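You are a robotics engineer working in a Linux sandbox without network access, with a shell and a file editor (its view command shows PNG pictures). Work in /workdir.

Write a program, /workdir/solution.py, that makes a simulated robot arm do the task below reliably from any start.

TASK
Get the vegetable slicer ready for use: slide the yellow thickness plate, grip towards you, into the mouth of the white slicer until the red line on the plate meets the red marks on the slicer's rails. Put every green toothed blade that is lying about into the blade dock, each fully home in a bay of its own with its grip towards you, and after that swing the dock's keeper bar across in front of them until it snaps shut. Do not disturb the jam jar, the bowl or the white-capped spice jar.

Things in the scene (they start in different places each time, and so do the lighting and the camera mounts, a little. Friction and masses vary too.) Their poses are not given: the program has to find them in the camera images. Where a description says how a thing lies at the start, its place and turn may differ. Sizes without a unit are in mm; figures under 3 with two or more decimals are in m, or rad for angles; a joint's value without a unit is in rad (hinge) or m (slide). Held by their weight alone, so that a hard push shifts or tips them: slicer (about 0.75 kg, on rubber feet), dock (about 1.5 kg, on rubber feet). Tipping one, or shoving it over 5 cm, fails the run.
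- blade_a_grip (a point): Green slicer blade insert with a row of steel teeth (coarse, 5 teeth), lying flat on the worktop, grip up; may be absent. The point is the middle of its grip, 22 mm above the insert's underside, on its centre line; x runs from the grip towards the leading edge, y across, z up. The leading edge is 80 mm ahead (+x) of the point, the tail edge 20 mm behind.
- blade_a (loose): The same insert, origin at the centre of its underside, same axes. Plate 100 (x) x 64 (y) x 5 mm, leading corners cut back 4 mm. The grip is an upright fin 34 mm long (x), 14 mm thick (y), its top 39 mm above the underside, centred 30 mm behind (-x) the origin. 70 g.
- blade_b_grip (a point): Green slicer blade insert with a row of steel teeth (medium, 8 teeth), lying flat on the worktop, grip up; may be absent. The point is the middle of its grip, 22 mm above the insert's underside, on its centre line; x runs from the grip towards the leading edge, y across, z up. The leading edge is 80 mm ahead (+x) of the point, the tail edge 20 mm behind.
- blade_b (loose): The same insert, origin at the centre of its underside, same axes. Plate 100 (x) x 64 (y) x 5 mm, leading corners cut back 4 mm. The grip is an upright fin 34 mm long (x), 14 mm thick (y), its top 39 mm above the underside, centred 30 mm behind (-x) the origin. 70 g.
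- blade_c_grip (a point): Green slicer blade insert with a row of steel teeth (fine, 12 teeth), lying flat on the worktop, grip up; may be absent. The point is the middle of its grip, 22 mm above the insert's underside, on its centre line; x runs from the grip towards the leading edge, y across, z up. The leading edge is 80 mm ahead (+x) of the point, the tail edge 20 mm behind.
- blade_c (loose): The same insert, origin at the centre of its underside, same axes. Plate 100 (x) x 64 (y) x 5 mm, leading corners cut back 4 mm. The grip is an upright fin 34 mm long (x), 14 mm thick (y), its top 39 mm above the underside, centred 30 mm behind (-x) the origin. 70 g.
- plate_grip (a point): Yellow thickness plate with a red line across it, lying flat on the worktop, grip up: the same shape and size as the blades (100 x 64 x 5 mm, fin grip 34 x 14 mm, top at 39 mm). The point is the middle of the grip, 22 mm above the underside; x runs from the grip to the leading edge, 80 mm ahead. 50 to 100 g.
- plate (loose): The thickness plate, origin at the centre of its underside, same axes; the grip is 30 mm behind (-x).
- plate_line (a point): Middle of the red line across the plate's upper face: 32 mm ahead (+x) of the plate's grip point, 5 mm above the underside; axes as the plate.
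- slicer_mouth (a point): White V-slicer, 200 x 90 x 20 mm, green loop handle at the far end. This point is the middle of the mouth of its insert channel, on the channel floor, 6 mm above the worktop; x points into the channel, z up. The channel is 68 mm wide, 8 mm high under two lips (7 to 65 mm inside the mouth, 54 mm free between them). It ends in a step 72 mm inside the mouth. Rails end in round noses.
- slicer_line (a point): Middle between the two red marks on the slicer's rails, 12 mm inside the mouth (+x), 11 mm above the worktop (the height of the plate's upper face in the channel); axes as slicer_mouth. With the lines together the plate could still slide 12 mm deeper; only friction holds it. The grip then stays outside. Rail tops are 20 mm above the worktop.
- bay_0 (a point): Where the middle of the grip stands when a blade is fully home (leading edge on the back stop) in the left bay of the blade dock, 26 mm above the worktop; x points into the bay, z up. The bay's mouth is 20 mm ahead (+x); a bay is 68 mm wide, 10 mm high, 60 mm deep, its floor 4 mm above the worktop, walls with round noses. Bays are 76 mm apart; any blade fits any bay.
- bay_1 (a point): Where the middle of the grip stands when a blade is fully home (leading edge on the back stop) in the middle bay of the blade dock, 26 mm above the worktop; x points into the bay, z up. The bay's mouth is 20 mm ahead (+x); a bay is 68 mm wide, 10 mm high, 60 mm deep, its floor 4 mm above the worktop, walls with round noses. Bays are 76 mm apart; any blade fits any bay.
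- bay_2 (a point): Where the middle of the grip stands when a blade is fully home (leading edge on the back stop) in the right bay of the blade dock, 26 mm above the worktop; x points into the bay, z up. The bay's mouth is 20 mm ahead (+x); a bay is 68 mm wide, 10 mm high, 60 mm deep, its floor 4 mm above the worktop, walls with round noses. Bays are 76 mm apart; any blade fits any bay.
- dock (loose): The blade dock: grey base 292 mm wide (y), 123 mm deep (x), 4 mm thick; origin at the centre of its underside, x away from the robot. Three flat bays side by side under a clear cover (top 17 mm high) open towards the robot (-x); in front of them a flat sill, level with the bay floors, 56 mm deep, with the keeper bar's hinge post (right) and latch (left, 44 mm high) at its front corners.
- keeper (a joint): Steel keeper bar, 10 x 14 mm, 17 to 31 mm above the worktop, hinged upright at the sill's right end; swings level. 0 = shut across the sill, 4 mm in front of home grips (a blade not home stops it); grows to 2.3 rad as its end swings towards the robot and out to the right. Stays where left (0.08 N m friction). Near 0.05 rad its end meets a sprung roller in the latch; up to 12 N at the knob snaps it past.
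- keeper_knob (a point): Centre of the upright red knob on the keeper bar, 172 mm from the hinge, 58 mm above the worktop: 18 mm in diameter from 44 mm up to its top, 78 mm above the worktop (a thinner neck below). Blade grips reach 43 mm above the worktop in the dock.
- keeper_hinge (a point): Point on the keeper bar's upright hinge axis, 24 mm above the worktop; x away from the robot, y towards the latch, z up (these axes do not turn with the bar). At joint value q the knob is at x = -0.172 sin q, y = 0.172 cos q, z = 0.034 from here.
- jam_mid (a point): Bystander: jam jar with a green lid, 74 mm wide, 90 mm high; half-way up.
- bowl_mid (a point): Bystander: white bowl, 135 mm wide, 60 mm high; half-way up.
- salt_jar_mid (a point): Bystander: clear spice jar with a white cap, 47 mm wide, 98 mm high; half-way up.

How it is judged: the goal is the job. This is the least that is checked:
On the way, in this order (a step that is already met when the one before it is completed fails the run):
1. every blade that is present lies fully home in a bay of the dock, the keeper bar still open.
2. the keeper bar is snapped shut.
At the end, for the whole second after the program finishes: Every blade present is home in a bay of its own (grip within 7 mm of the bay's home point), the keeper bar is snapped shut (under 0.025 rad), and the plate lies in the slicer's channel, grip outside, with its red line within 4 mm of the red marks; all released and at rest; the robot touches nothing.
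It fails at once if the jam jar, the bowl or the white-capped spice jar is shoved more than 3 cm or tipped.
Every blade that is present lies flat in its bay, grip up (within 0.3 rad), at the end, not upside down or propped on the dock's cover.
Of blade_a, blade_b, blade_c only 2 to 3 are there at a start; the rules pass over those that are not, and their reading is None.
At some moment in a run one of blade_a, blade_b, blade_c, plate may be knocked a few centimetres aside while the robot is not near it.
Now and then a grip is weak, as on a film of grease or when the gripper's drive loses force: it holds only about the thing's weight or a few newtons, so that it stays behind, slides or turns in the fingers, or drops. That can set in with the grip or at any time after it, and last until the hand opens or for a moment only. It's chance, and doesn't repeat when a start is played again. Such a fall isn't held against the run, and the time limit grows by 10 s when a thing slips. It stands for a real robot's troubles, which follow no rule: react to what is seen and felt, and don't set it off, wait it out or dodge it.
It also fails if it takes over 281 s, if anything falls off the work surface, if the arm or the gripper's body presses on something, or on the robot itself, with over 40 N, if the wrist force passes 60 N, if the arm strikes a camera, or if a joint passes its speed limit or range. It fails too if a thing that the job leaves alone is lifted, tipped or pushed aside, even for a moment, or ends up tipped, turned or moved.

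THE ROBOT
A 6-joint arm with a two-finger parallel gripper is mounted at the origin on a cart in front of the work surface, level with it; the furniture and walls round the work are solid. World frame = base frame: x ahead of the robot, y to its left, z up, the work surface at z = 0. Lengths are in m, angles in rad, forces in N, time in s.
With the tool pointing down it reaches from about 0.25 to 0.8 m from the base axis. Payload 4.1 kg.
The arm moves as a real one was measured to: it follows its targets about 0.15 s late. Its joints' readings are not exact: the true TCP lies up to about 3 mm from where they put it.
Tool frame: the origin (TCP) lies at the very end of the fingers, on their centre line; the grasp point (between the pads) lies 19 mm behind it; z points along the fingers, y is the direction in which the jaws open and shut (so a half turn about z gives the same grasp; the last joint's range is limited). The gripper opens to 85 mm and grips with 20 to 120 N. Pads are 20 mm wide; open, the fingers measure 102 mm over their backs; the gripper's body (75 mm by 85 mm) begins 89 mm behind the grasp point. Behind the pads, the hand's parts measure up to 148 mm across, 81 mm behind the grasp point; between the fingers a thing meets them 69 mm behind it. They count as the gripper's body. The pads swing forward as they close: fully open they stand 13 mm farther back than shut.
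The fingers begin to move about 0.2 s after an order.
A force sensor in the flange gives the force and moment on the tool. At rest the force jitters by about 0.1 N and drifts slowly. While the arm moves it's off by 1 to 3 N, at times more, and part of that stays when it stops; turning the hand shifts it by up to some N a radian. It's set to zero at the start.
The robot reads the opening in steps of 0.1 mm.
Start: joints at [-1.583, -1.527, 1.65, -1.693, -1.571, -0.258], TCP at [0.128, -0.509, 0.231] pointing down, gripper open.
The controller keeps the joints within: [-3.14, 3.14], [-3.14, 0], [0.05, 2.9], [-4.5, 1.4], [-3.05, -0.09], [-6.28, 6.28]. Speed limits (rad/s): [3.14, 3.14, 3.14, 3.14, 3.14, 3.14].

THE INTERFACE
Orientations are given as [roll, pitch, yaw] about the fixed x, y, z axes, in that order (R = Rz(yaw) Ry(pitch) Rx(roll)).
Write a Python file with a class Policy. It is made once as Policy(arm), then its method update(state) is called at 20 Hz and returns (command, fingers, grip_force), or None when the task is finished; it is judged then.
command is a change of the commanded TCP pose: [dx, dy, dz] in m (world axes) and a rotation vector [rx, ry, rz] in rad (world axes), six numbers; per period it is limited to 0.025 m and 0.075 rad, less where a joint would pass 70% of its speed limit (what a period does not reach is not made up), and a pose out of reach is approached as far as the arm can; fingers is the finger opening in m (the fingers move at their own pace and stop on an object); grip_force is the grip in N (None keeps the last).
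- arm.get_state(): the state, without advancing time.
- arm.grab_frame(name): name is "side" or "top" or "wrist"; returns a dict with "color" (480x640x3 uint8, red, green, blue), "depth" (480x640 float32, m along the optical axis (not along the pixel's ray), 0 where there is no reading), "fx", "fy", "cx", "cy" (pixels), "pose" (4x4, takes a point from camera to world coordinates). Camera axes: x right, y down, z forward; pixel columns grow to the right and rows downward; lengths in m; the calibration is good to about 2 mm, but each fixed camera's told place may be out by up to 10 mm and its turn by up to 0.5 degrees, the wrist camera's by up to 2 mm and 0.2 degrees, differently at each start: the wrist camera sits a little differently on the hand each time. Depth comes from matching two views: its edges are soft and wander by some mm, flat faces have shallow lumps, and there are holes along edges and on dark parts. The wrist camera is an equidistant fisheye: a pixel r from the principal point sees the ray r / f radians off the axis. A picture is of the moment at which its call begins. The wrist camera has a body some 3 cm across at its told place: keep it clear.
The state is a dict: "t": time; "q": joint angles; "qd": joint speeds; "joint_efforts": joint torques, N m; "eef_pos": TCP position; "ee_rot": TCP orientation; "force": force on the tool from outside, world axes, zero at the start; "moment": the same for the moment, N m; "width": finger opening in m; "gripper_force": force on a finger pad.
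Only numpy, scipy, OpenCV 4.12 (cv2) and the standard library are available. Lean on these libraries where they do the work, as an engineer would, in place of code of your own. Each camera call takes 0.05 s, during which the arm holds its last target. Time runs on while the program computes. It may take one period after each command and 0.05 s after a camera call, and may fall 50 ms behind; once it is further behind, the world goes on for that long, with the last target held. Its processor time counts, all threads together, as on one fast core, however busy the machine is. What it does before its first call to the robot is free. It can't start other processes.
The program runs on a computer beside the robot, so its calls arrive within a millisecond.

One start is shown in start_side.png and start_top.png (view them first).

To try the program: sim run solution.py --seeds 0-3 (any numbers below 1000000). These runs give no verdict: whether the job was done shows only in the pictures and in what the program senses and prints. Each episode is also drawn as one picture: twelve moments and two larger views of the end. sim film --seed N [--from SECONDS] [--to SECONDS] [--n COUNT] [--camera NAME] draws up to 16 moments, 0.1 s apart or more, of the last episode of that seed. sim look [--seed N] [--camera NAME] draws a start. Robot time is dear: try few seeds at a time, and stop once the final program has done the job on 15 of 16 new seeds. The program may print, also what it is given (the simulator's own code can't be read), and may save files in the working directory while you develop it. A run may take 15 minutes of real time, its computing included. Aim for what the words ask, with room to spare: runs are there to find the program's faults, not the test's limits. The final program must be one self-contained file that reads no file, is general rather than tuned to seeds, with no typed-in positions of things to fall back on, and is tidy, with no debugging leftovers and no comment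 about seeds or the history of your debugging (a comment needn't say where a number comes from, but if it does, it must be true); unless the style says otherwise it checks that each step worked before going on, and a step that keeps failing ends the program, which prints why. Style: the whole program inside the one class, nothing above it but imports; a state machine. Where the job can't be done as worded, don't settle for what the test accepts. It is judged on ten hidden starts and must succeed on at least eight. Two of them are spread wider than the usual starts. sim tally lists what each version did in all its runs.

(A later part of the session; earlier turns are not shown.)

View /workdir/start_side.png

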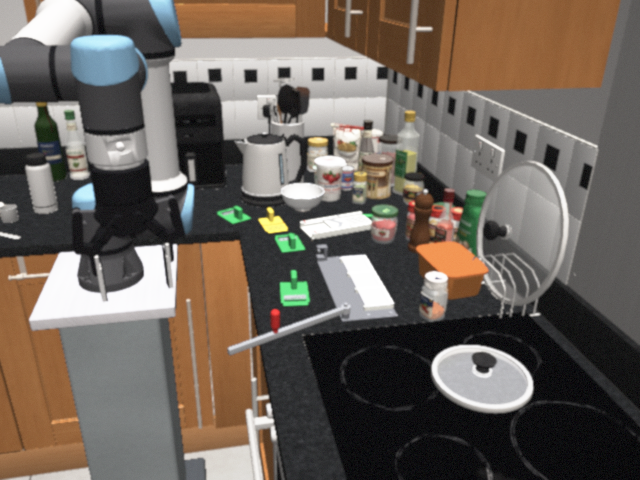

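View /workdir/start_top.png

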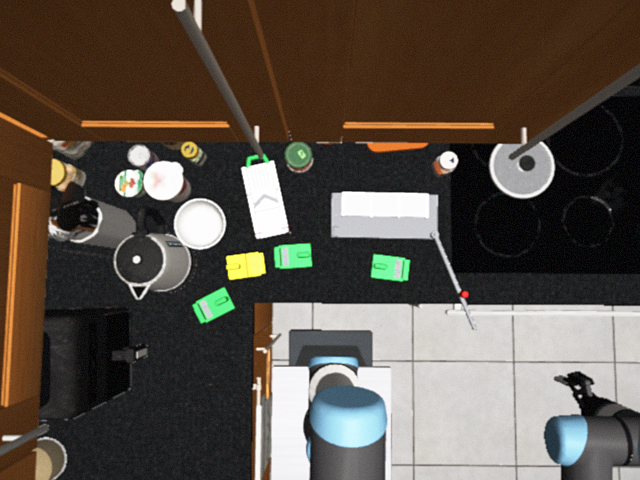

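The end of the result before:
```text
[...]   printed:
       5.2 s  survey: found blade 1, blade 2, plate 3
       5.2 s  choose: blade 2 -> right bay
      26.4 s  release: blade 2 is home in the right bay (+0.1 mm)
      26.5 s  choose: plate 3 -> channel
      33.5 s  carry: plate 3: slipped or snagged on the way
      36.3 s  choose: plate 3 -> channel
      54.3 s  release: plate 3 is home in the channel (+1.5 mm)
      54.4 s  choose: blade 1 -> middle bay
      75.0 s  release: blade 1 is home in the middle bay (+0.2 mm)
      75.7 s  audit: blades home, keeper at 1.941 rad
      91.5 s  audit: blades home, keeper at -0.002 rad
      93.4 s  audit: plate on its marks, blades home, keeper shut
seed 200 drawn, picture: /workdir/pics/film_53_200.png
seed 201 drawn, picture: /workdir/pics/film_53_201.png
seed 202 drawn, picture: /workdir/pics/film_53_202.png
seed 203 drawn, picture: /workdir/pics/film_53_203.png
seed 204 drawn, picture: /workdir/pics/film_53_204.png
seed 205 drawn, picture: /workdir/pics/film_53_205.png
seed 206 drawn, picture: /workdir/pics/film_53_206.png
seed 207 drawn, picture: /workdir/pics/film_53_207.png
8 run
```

```bash
cd /workdir; sim run solution.py --seeds 208-215 | grep -v 'choose:\|survey: found'; python3 -c "
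import cv2,numpy as np,glob
for n,r in (('a',range(200,208)),('b',range(208,216))):
    ims=[]
    for s in r:
        im=cv2.imread(sorted(glob.glob(f'pics/film_*_{s}.png'))[-1]);w=im[675:1000,0:600];t=cv2.resize(im[790:985,730:1090],(600,325));x=np.hstack([w,t])
        cv2.putText(x,str(s),(540,30),0,1,(0,255,255),2);ims.append(x)
    cv2.imwrite(f'pics/{n}.png',np.vstack([np.hstack(ims[2*i:2*i+2]) for i in range(4)]))"
```

View /workdir/pics/a.png

View /workdir/pics/b.png

```text
seed 208: ran (126.12 s, 2.47 s of it while the program computed)
  peaks (forces smoothed over 0.04 s; joint_speed as a share of its limit): {'wrist_N': 12.76, 'joint_speed': 0.55}
  printed:
      26.9 s  release: blade 1 is home in the right bay (-0.2 mm)
      48.1 s  release: blade 2 is home in the middle bay (-0.6 mm)
      54.8 s  carry: plate 4: slipped or snagged on the way
      64.6 s  carry: blade 3: slipped or snagged on the way
      88.2 s  release: plate 4 is home in the channel (+1.3 mm)
     106.6 s  release: blade 3 is home in the left bay (-0.1 mm)
     107.3 s  audit: blades home, keeper at 1.790 rad
     122.9 s  audit: blades home, keeper at -0.002 rad
     124.8 s  audit: plate on its marks, blades home, keeper shut
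seed 209: ran (106.1 s, 1.95 s of it while the program computed)
  peaks (forces smoothed over 0.04 s; joint_speed as a share of its limit): {'wrist_N': 14.48, 'joint_speed': 0.5}
  printed:
      26.4 s  release: blade 1 is home in the right bay (-0.6 mm)
      47.9 s  release: blade 3 is home in the middle bay (-0.8 mm)
      67.9 s  release: plate 4 is home in the channel (+1.3 mm)
      86.7 s  release: blade 2 is home in the left bay (-0.2 mm)
      87.4 s  audit: blades home, keeper at 1.727 rad
     103.0 s  audit: blades home, keeper at -0.003 rad
     104.8 s  audit: plate on its marks, blades home, keeper shut
seed 210: ran (132.89 s, 3.49 s of it while the program computed)
  peaks (forces smoothed over 0.04 s; joint_speed as a share of its limit): {'wrist_N': 13.05, 'joint_speed': 0.39}
  printed:
      12.7 s  carry: blade 3: slipped or snagged on the way
      19.7 s  carry: blade 3: slipped or snagged on the way
      40.6 s  release: blade 3 is home in the right bay (-0.0 mm)
      61.4 s  release: blade 2 is home in the middle bay (+0.2 mm)
      81.1 s  release: plate 4 is home in the channel (+1.2 mm)
      84.0 s  pick: blade 1 is cramped, moving it clear
     112.5 s  release: blade 1 is home in the left bay (+0.3 mm)
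     113.2 s  audit: blades home, keeper at 1.986 rad
     129.7 s  audit: blades home, keeper at -0.004 rad
     131.5 s  audit: plate on its marks, blades home, keeper shut
seed 211: ran (106.31 s, 1.96 s of it while the program computed)
  peaks (forces smoothed over 0.04 s; joint_speed as a share of its limit): {'wrist_N': 12.16, 'joint_speed': 0.55}
  printed:
      25.1 s  release: blade 2 is home in the right bay (+0.0 mm)
      45.2 s  release: blade 1 is home in the middle bay (+0.2 mm)
      65.7 s  release: blade 3 is home in the left bay (+0.3 mm)
      85.9 s  release: plate 4 is home in the channel (+1.5 mm)
      87.7 s  audit: blades home, keeper at 1.729 rad
     103.1 s  audit: blades home, keeper at 0.000 rad
     105.0 s  audit: plate on its marks, blades home, keeper shut
seed 212: ran (86.29 s, 1.69 s of it while the program computed)
  peaks (forces smoothed over 0.04 s; joint_speed as a share of its limit): {'wrist_N': 15.41, 'joint_speed': 0.52}
  printed:
      25.4 s  release: plate 3 is home in the channel (+1.4 mm)
      44.8 s  release: blade 2 is home in the right bay (-0.8 mm)
      65.6 s  release: blade 1 is home in the middle bay (-0.5 mm)
      66.4 s  audit: blades home, keeper at 2.000 rad
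      83.1 s  audit: blades home, keeper at -0.002 rad
      84.9 s  audit: plate on its marks, blades home, keeper shut
seed 213: ran (125.27 s, 2.17 s of it while the program computed)
  peaks (forces smoothed over 0.04 s; joint_speed as a share of its limit): {'wrist_N': 14.4, 'joint_speed': 0.53}
  printed:
      25.3 s  release: blade 1 is home in the right bay (-0.0 mm)
      46.5 s  release: blade 2 is home in the middle bay (-0.4 mm)
      52.8 s  carry: plate 4: slipped or snagged on the way
      72.6 s  release: plate 4 is home in the channel (+1.5 mm)
      78.8 s  carry: blade 3: slipped or snagged on the way
      85.1 s  carry: blade 3: slipped or snagged on the way
     105.7 s  release: blade 3 is home in the left bay (-0.4 mm)
     106.5 s  audit: blades home, keeper at 1.779 rad
     122.3 s  audit: blades home, keeper at -0.002 rad
     123.9 s  audit: plate on its marks, blades home, keeper shut
seed 214: ran (132.28 s, 2.98 s of it while the program computed)
  peaks (forces smoothed over 0.04 s; joint_speed as a share of its limit): {'wrist_N': 12.12, 'joint_speed': 0.43}
  printed:
      26.8 s  release: blade 2 is home in the left bay (-0.6 mm)
      33.5 s  carry: blade 3: slipped or snagged on the way
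      41.3 s  carry: blade 3: slipped or snagged on the way
      63.8 s  release: blade 3 is home in the right bay (-0.7 mm)
      70.2 s  carry: plate 4: slipped or snagged on the way
      90.4 s  release: plate 4 is home in the channel (+1.2 mm)
     112.3 s  release: blade 1 is home in the middle bay (-0.8 mm)
     113.0 s  audit: blades home, keeper at 1.864 rad
     128.8 s  audit: blades home, keeper at -0.004 rad
     130.9 s  audit: plate on its marks, blades home, keeper shut
seed 215: ran (88.07 s, 1.42 s of it while the program computed)
  peaks (forces smoothed over 0.04 s; joint_speed as a share of its limit): {'wrist_N': 14.53, 'joint_speed': 0.43}
  printed:
      25.3 s  release: blade 2 is home in the right bay (+0.1 mm)
      45.6 s  release: blade 1 is home in the middle bay (-0.8 mm)
      66.6 s  release: plate 3 is home in the channel (+1.3 mm)
      68.6 s  audit: blades home, keeper at 2.014 rad
      84.8 s  audit: blades home, keeper at -0.002 rad
      86.7 s  audit: plate on its marks, blades home, keeper shut
seed 208 drawn, picture: /workdir/pics/film_61_208.png
seed 209 drawn, picture: /workdir/pics/film_61_209.png
seed 210 drawn, picture: /workdir/pics/film_61_210.png
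seed 211 drawn, picture: /workdir/pics/film_61_211.png
seed 212 drawn, picture: /workdir/pics/film_61_212.png
seed 213 drawn, picture: /workdir/pics/film_61_213.png
seed 214 drawn, picture: /workdir/pics/film_61_214.png
seed 215 drawn, picture: /workdir/pics/film_61_215.png
8 run
```

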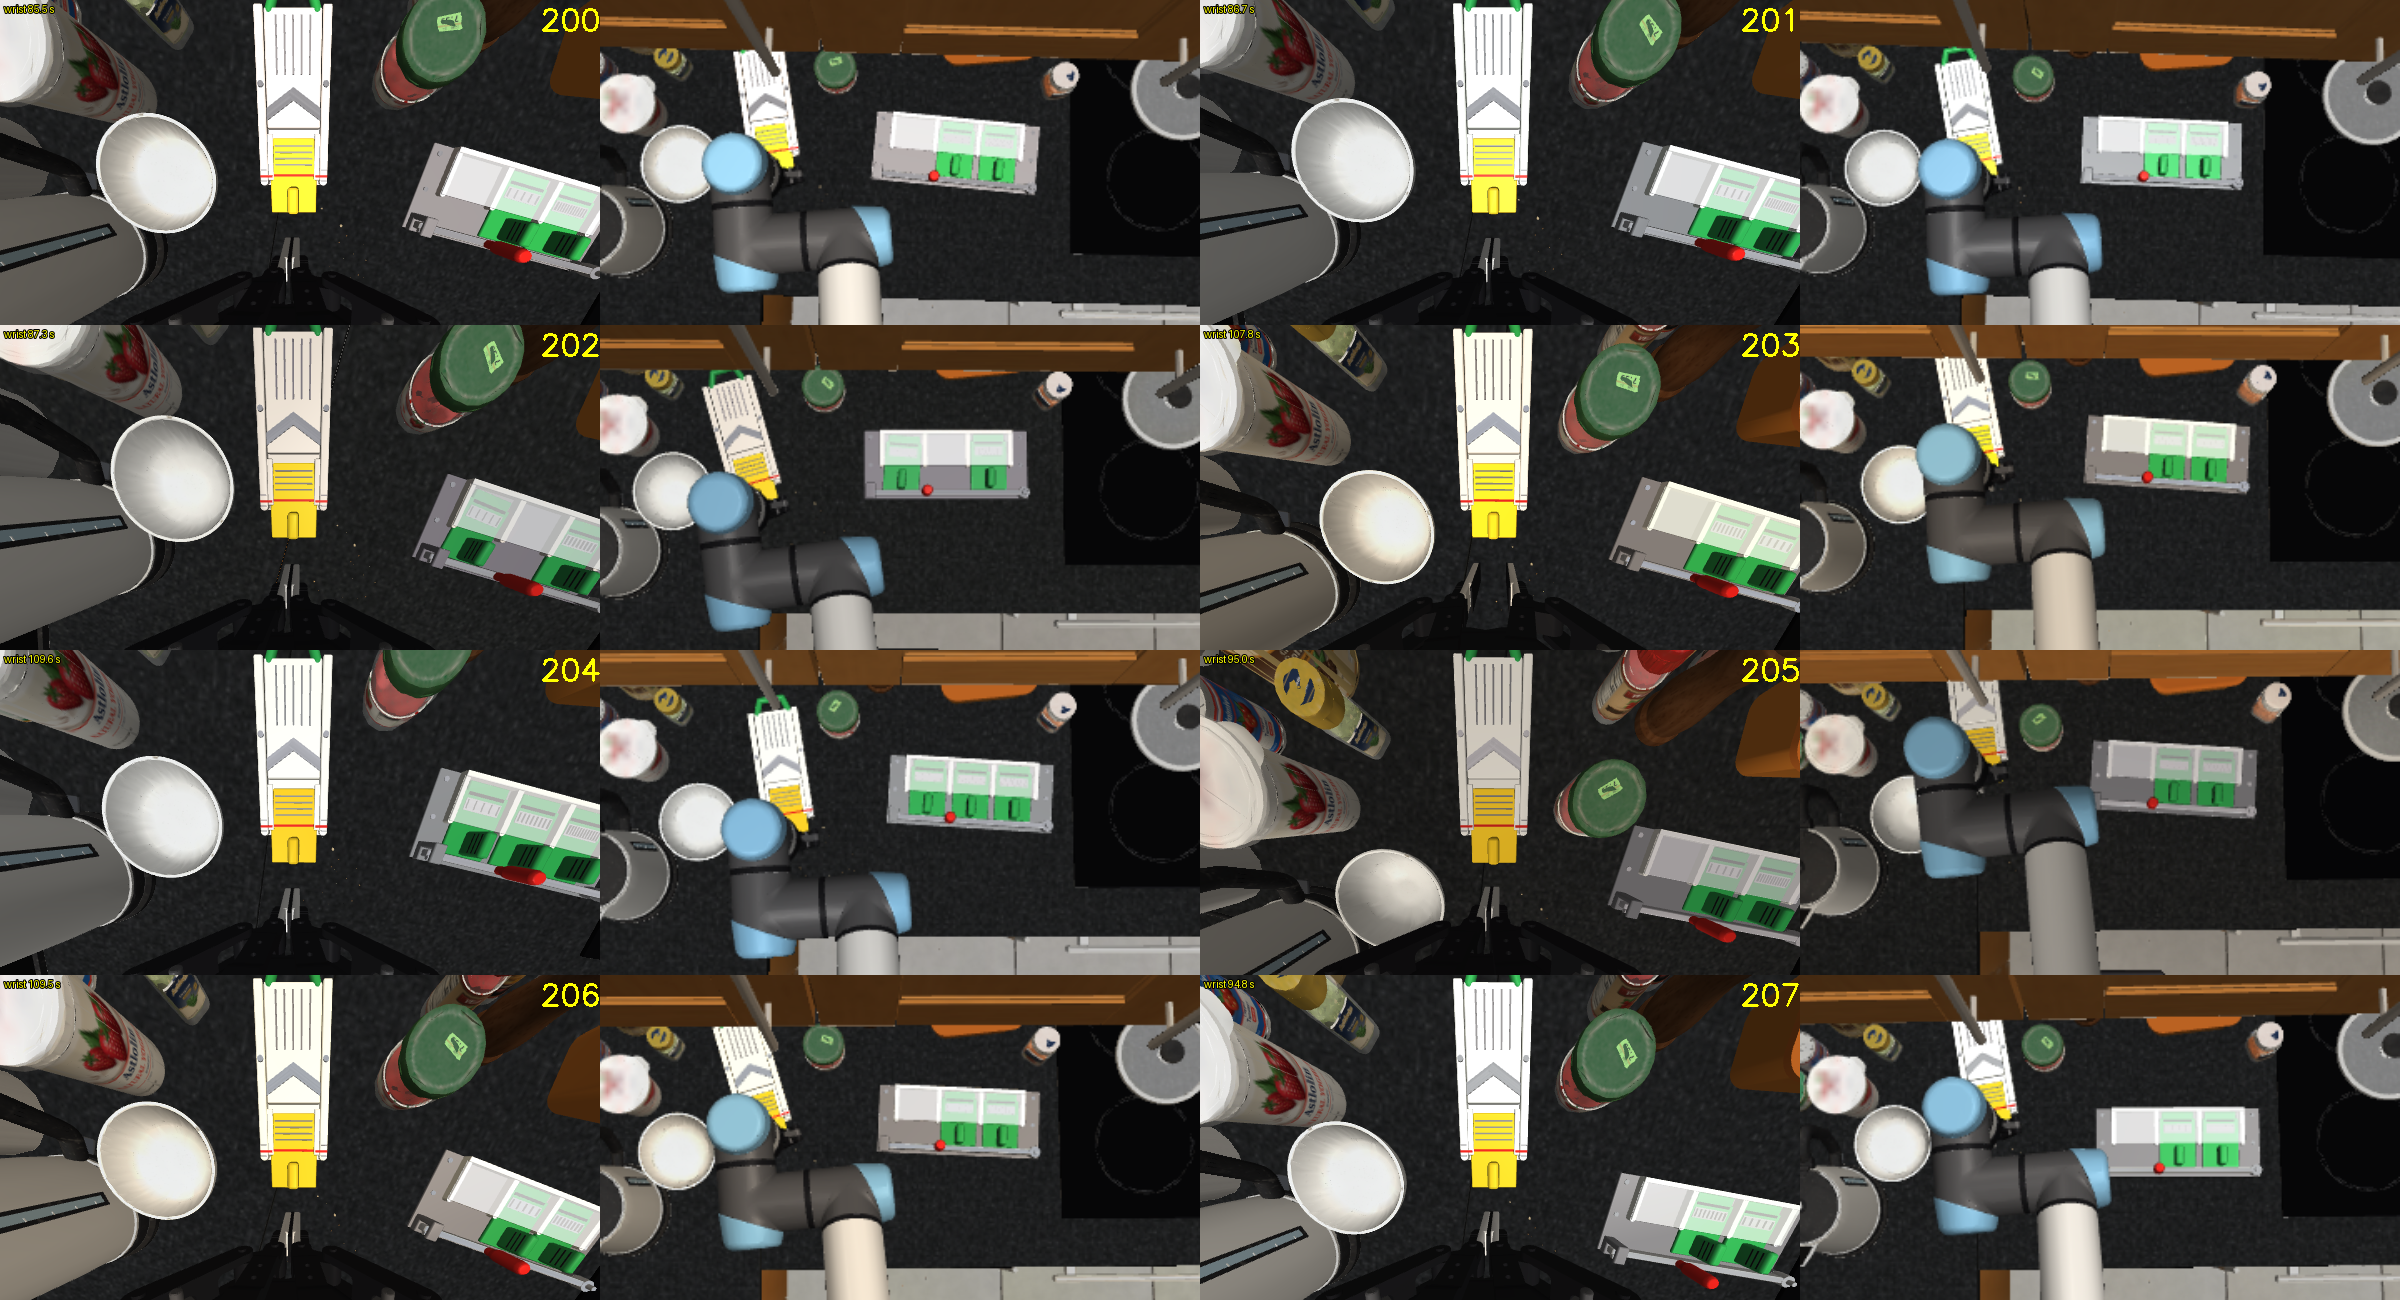

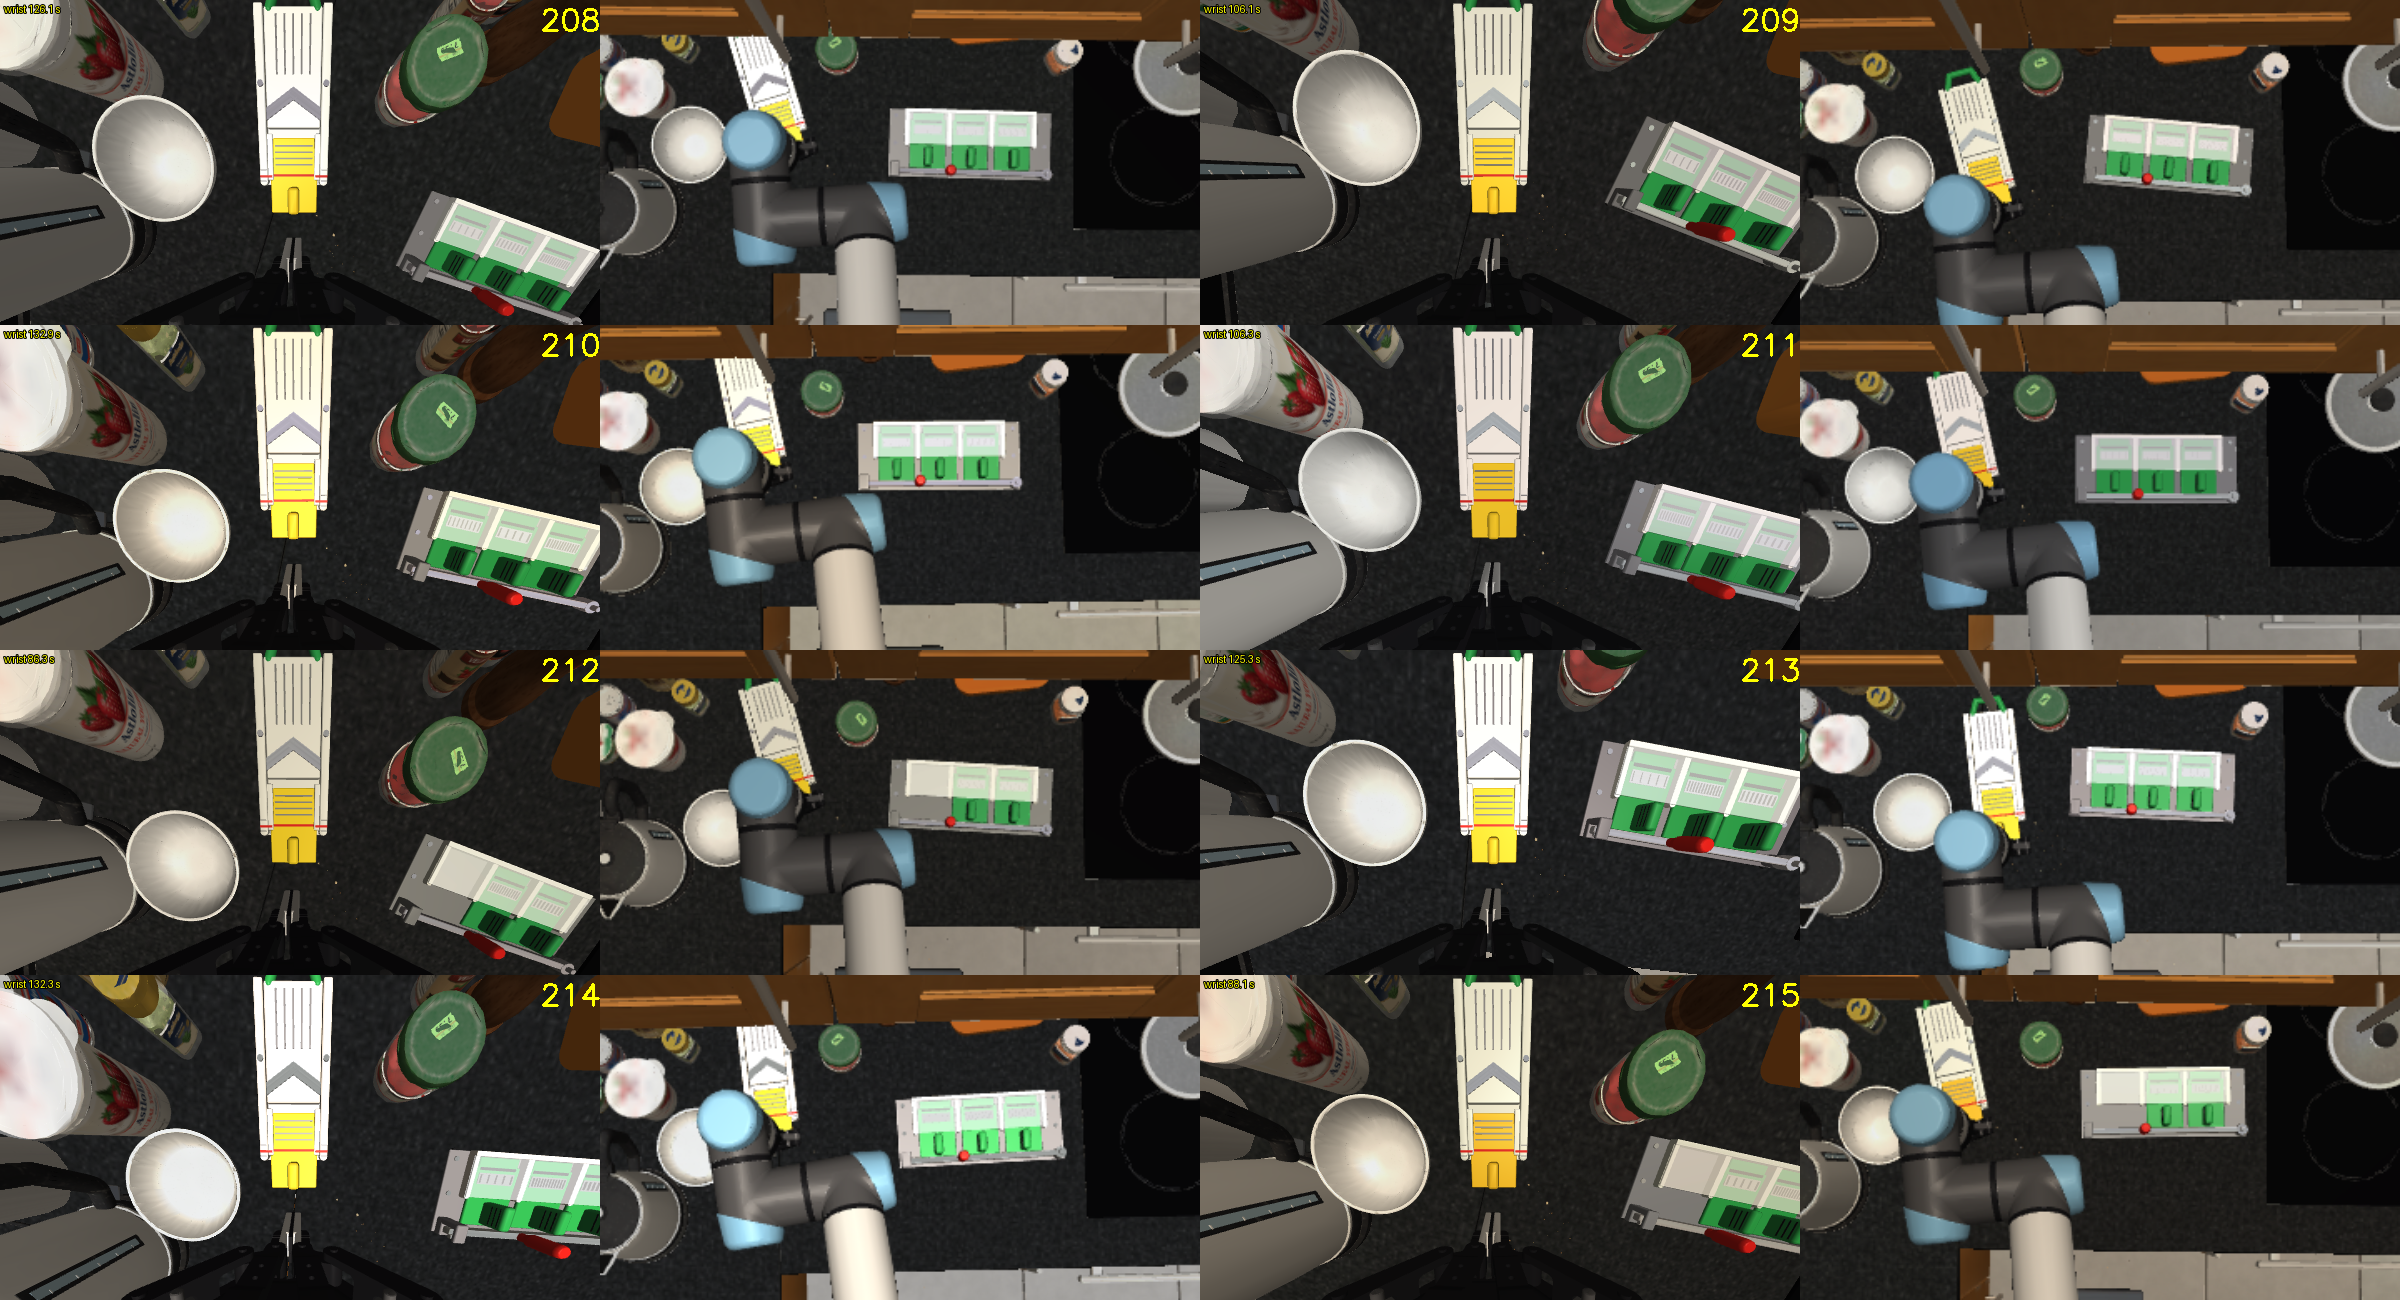

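```bash
cd /workdir && sim tally; python3 -c "import ast;t=ast.parse(open('solution.py').read());print([type(n).__name__ for n in t.body])"; wc -l solution.py; grep -n -i -E "seed|debug|open\(|np\.load|np\.save|imwrite" solution.py
```

```text
version 1, probe0.py: 4 runs, on seeds 0-3; peak wrist force 0 N, highest fall 0 mm, largest shift of a thing to be left alone 0 mm
version 2, probe1.py: 1 runs, on seeds 2; peak wrist force 7 N, highest fall 0 mm, largest shift of a thing to be left alone 0 mm
version 3, probe0.py: 24 runs, on seeds 4-27; peak wrist force 0 N, highest fall 0 mm, largest shift of a thing to be left alone 0 mm
version 4, dev.py: 1 runs, on seeds 2; peak wrist force 14 N, highest fall 0 mm, largest shift of a thing to be left alone 0 mm
version 5, dev.py: 1 runs, on seeds 9; peak wrist force 14 N, highest fall 0 mm, largest shift of a thing to be left alone 0 mm
version 6, dev.py: 3 runs, on seeds 10,15,24; peak wrist force 15 N, highest fall 0 mm, largest shift of a thing to be left alone 0 mm
version 7, dev.py: 6 runs, on seeds 100-105; peak wrist force 14 N, highest fall 0 mm, largest shift of a thing to be left alone 0 mm
version 8, dev.py: 3 runs, on seeds 101-103; peak wrist force 14 N, highest fall 1 mm, largest shift of a thing to be left alone 0 mm
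version 9, dev2.py: 2 runs, on seeds 3,10; peak wrist force 14 N, highest fall 37 mm, largest shift of a thing to be left alone 0 mm
version 10, solution.py as it stands: 16 runs, on seeds 200-215; peak wrist force 15 N, highest fall 1 mm, largest shift of a thing to be left alone 0 mm
['Import', 'Import', 'ImportFrom', 'ImportFrom', 'ImportFrom', 'ImportFrom', 'ClassDef']
1086 solution.py
```

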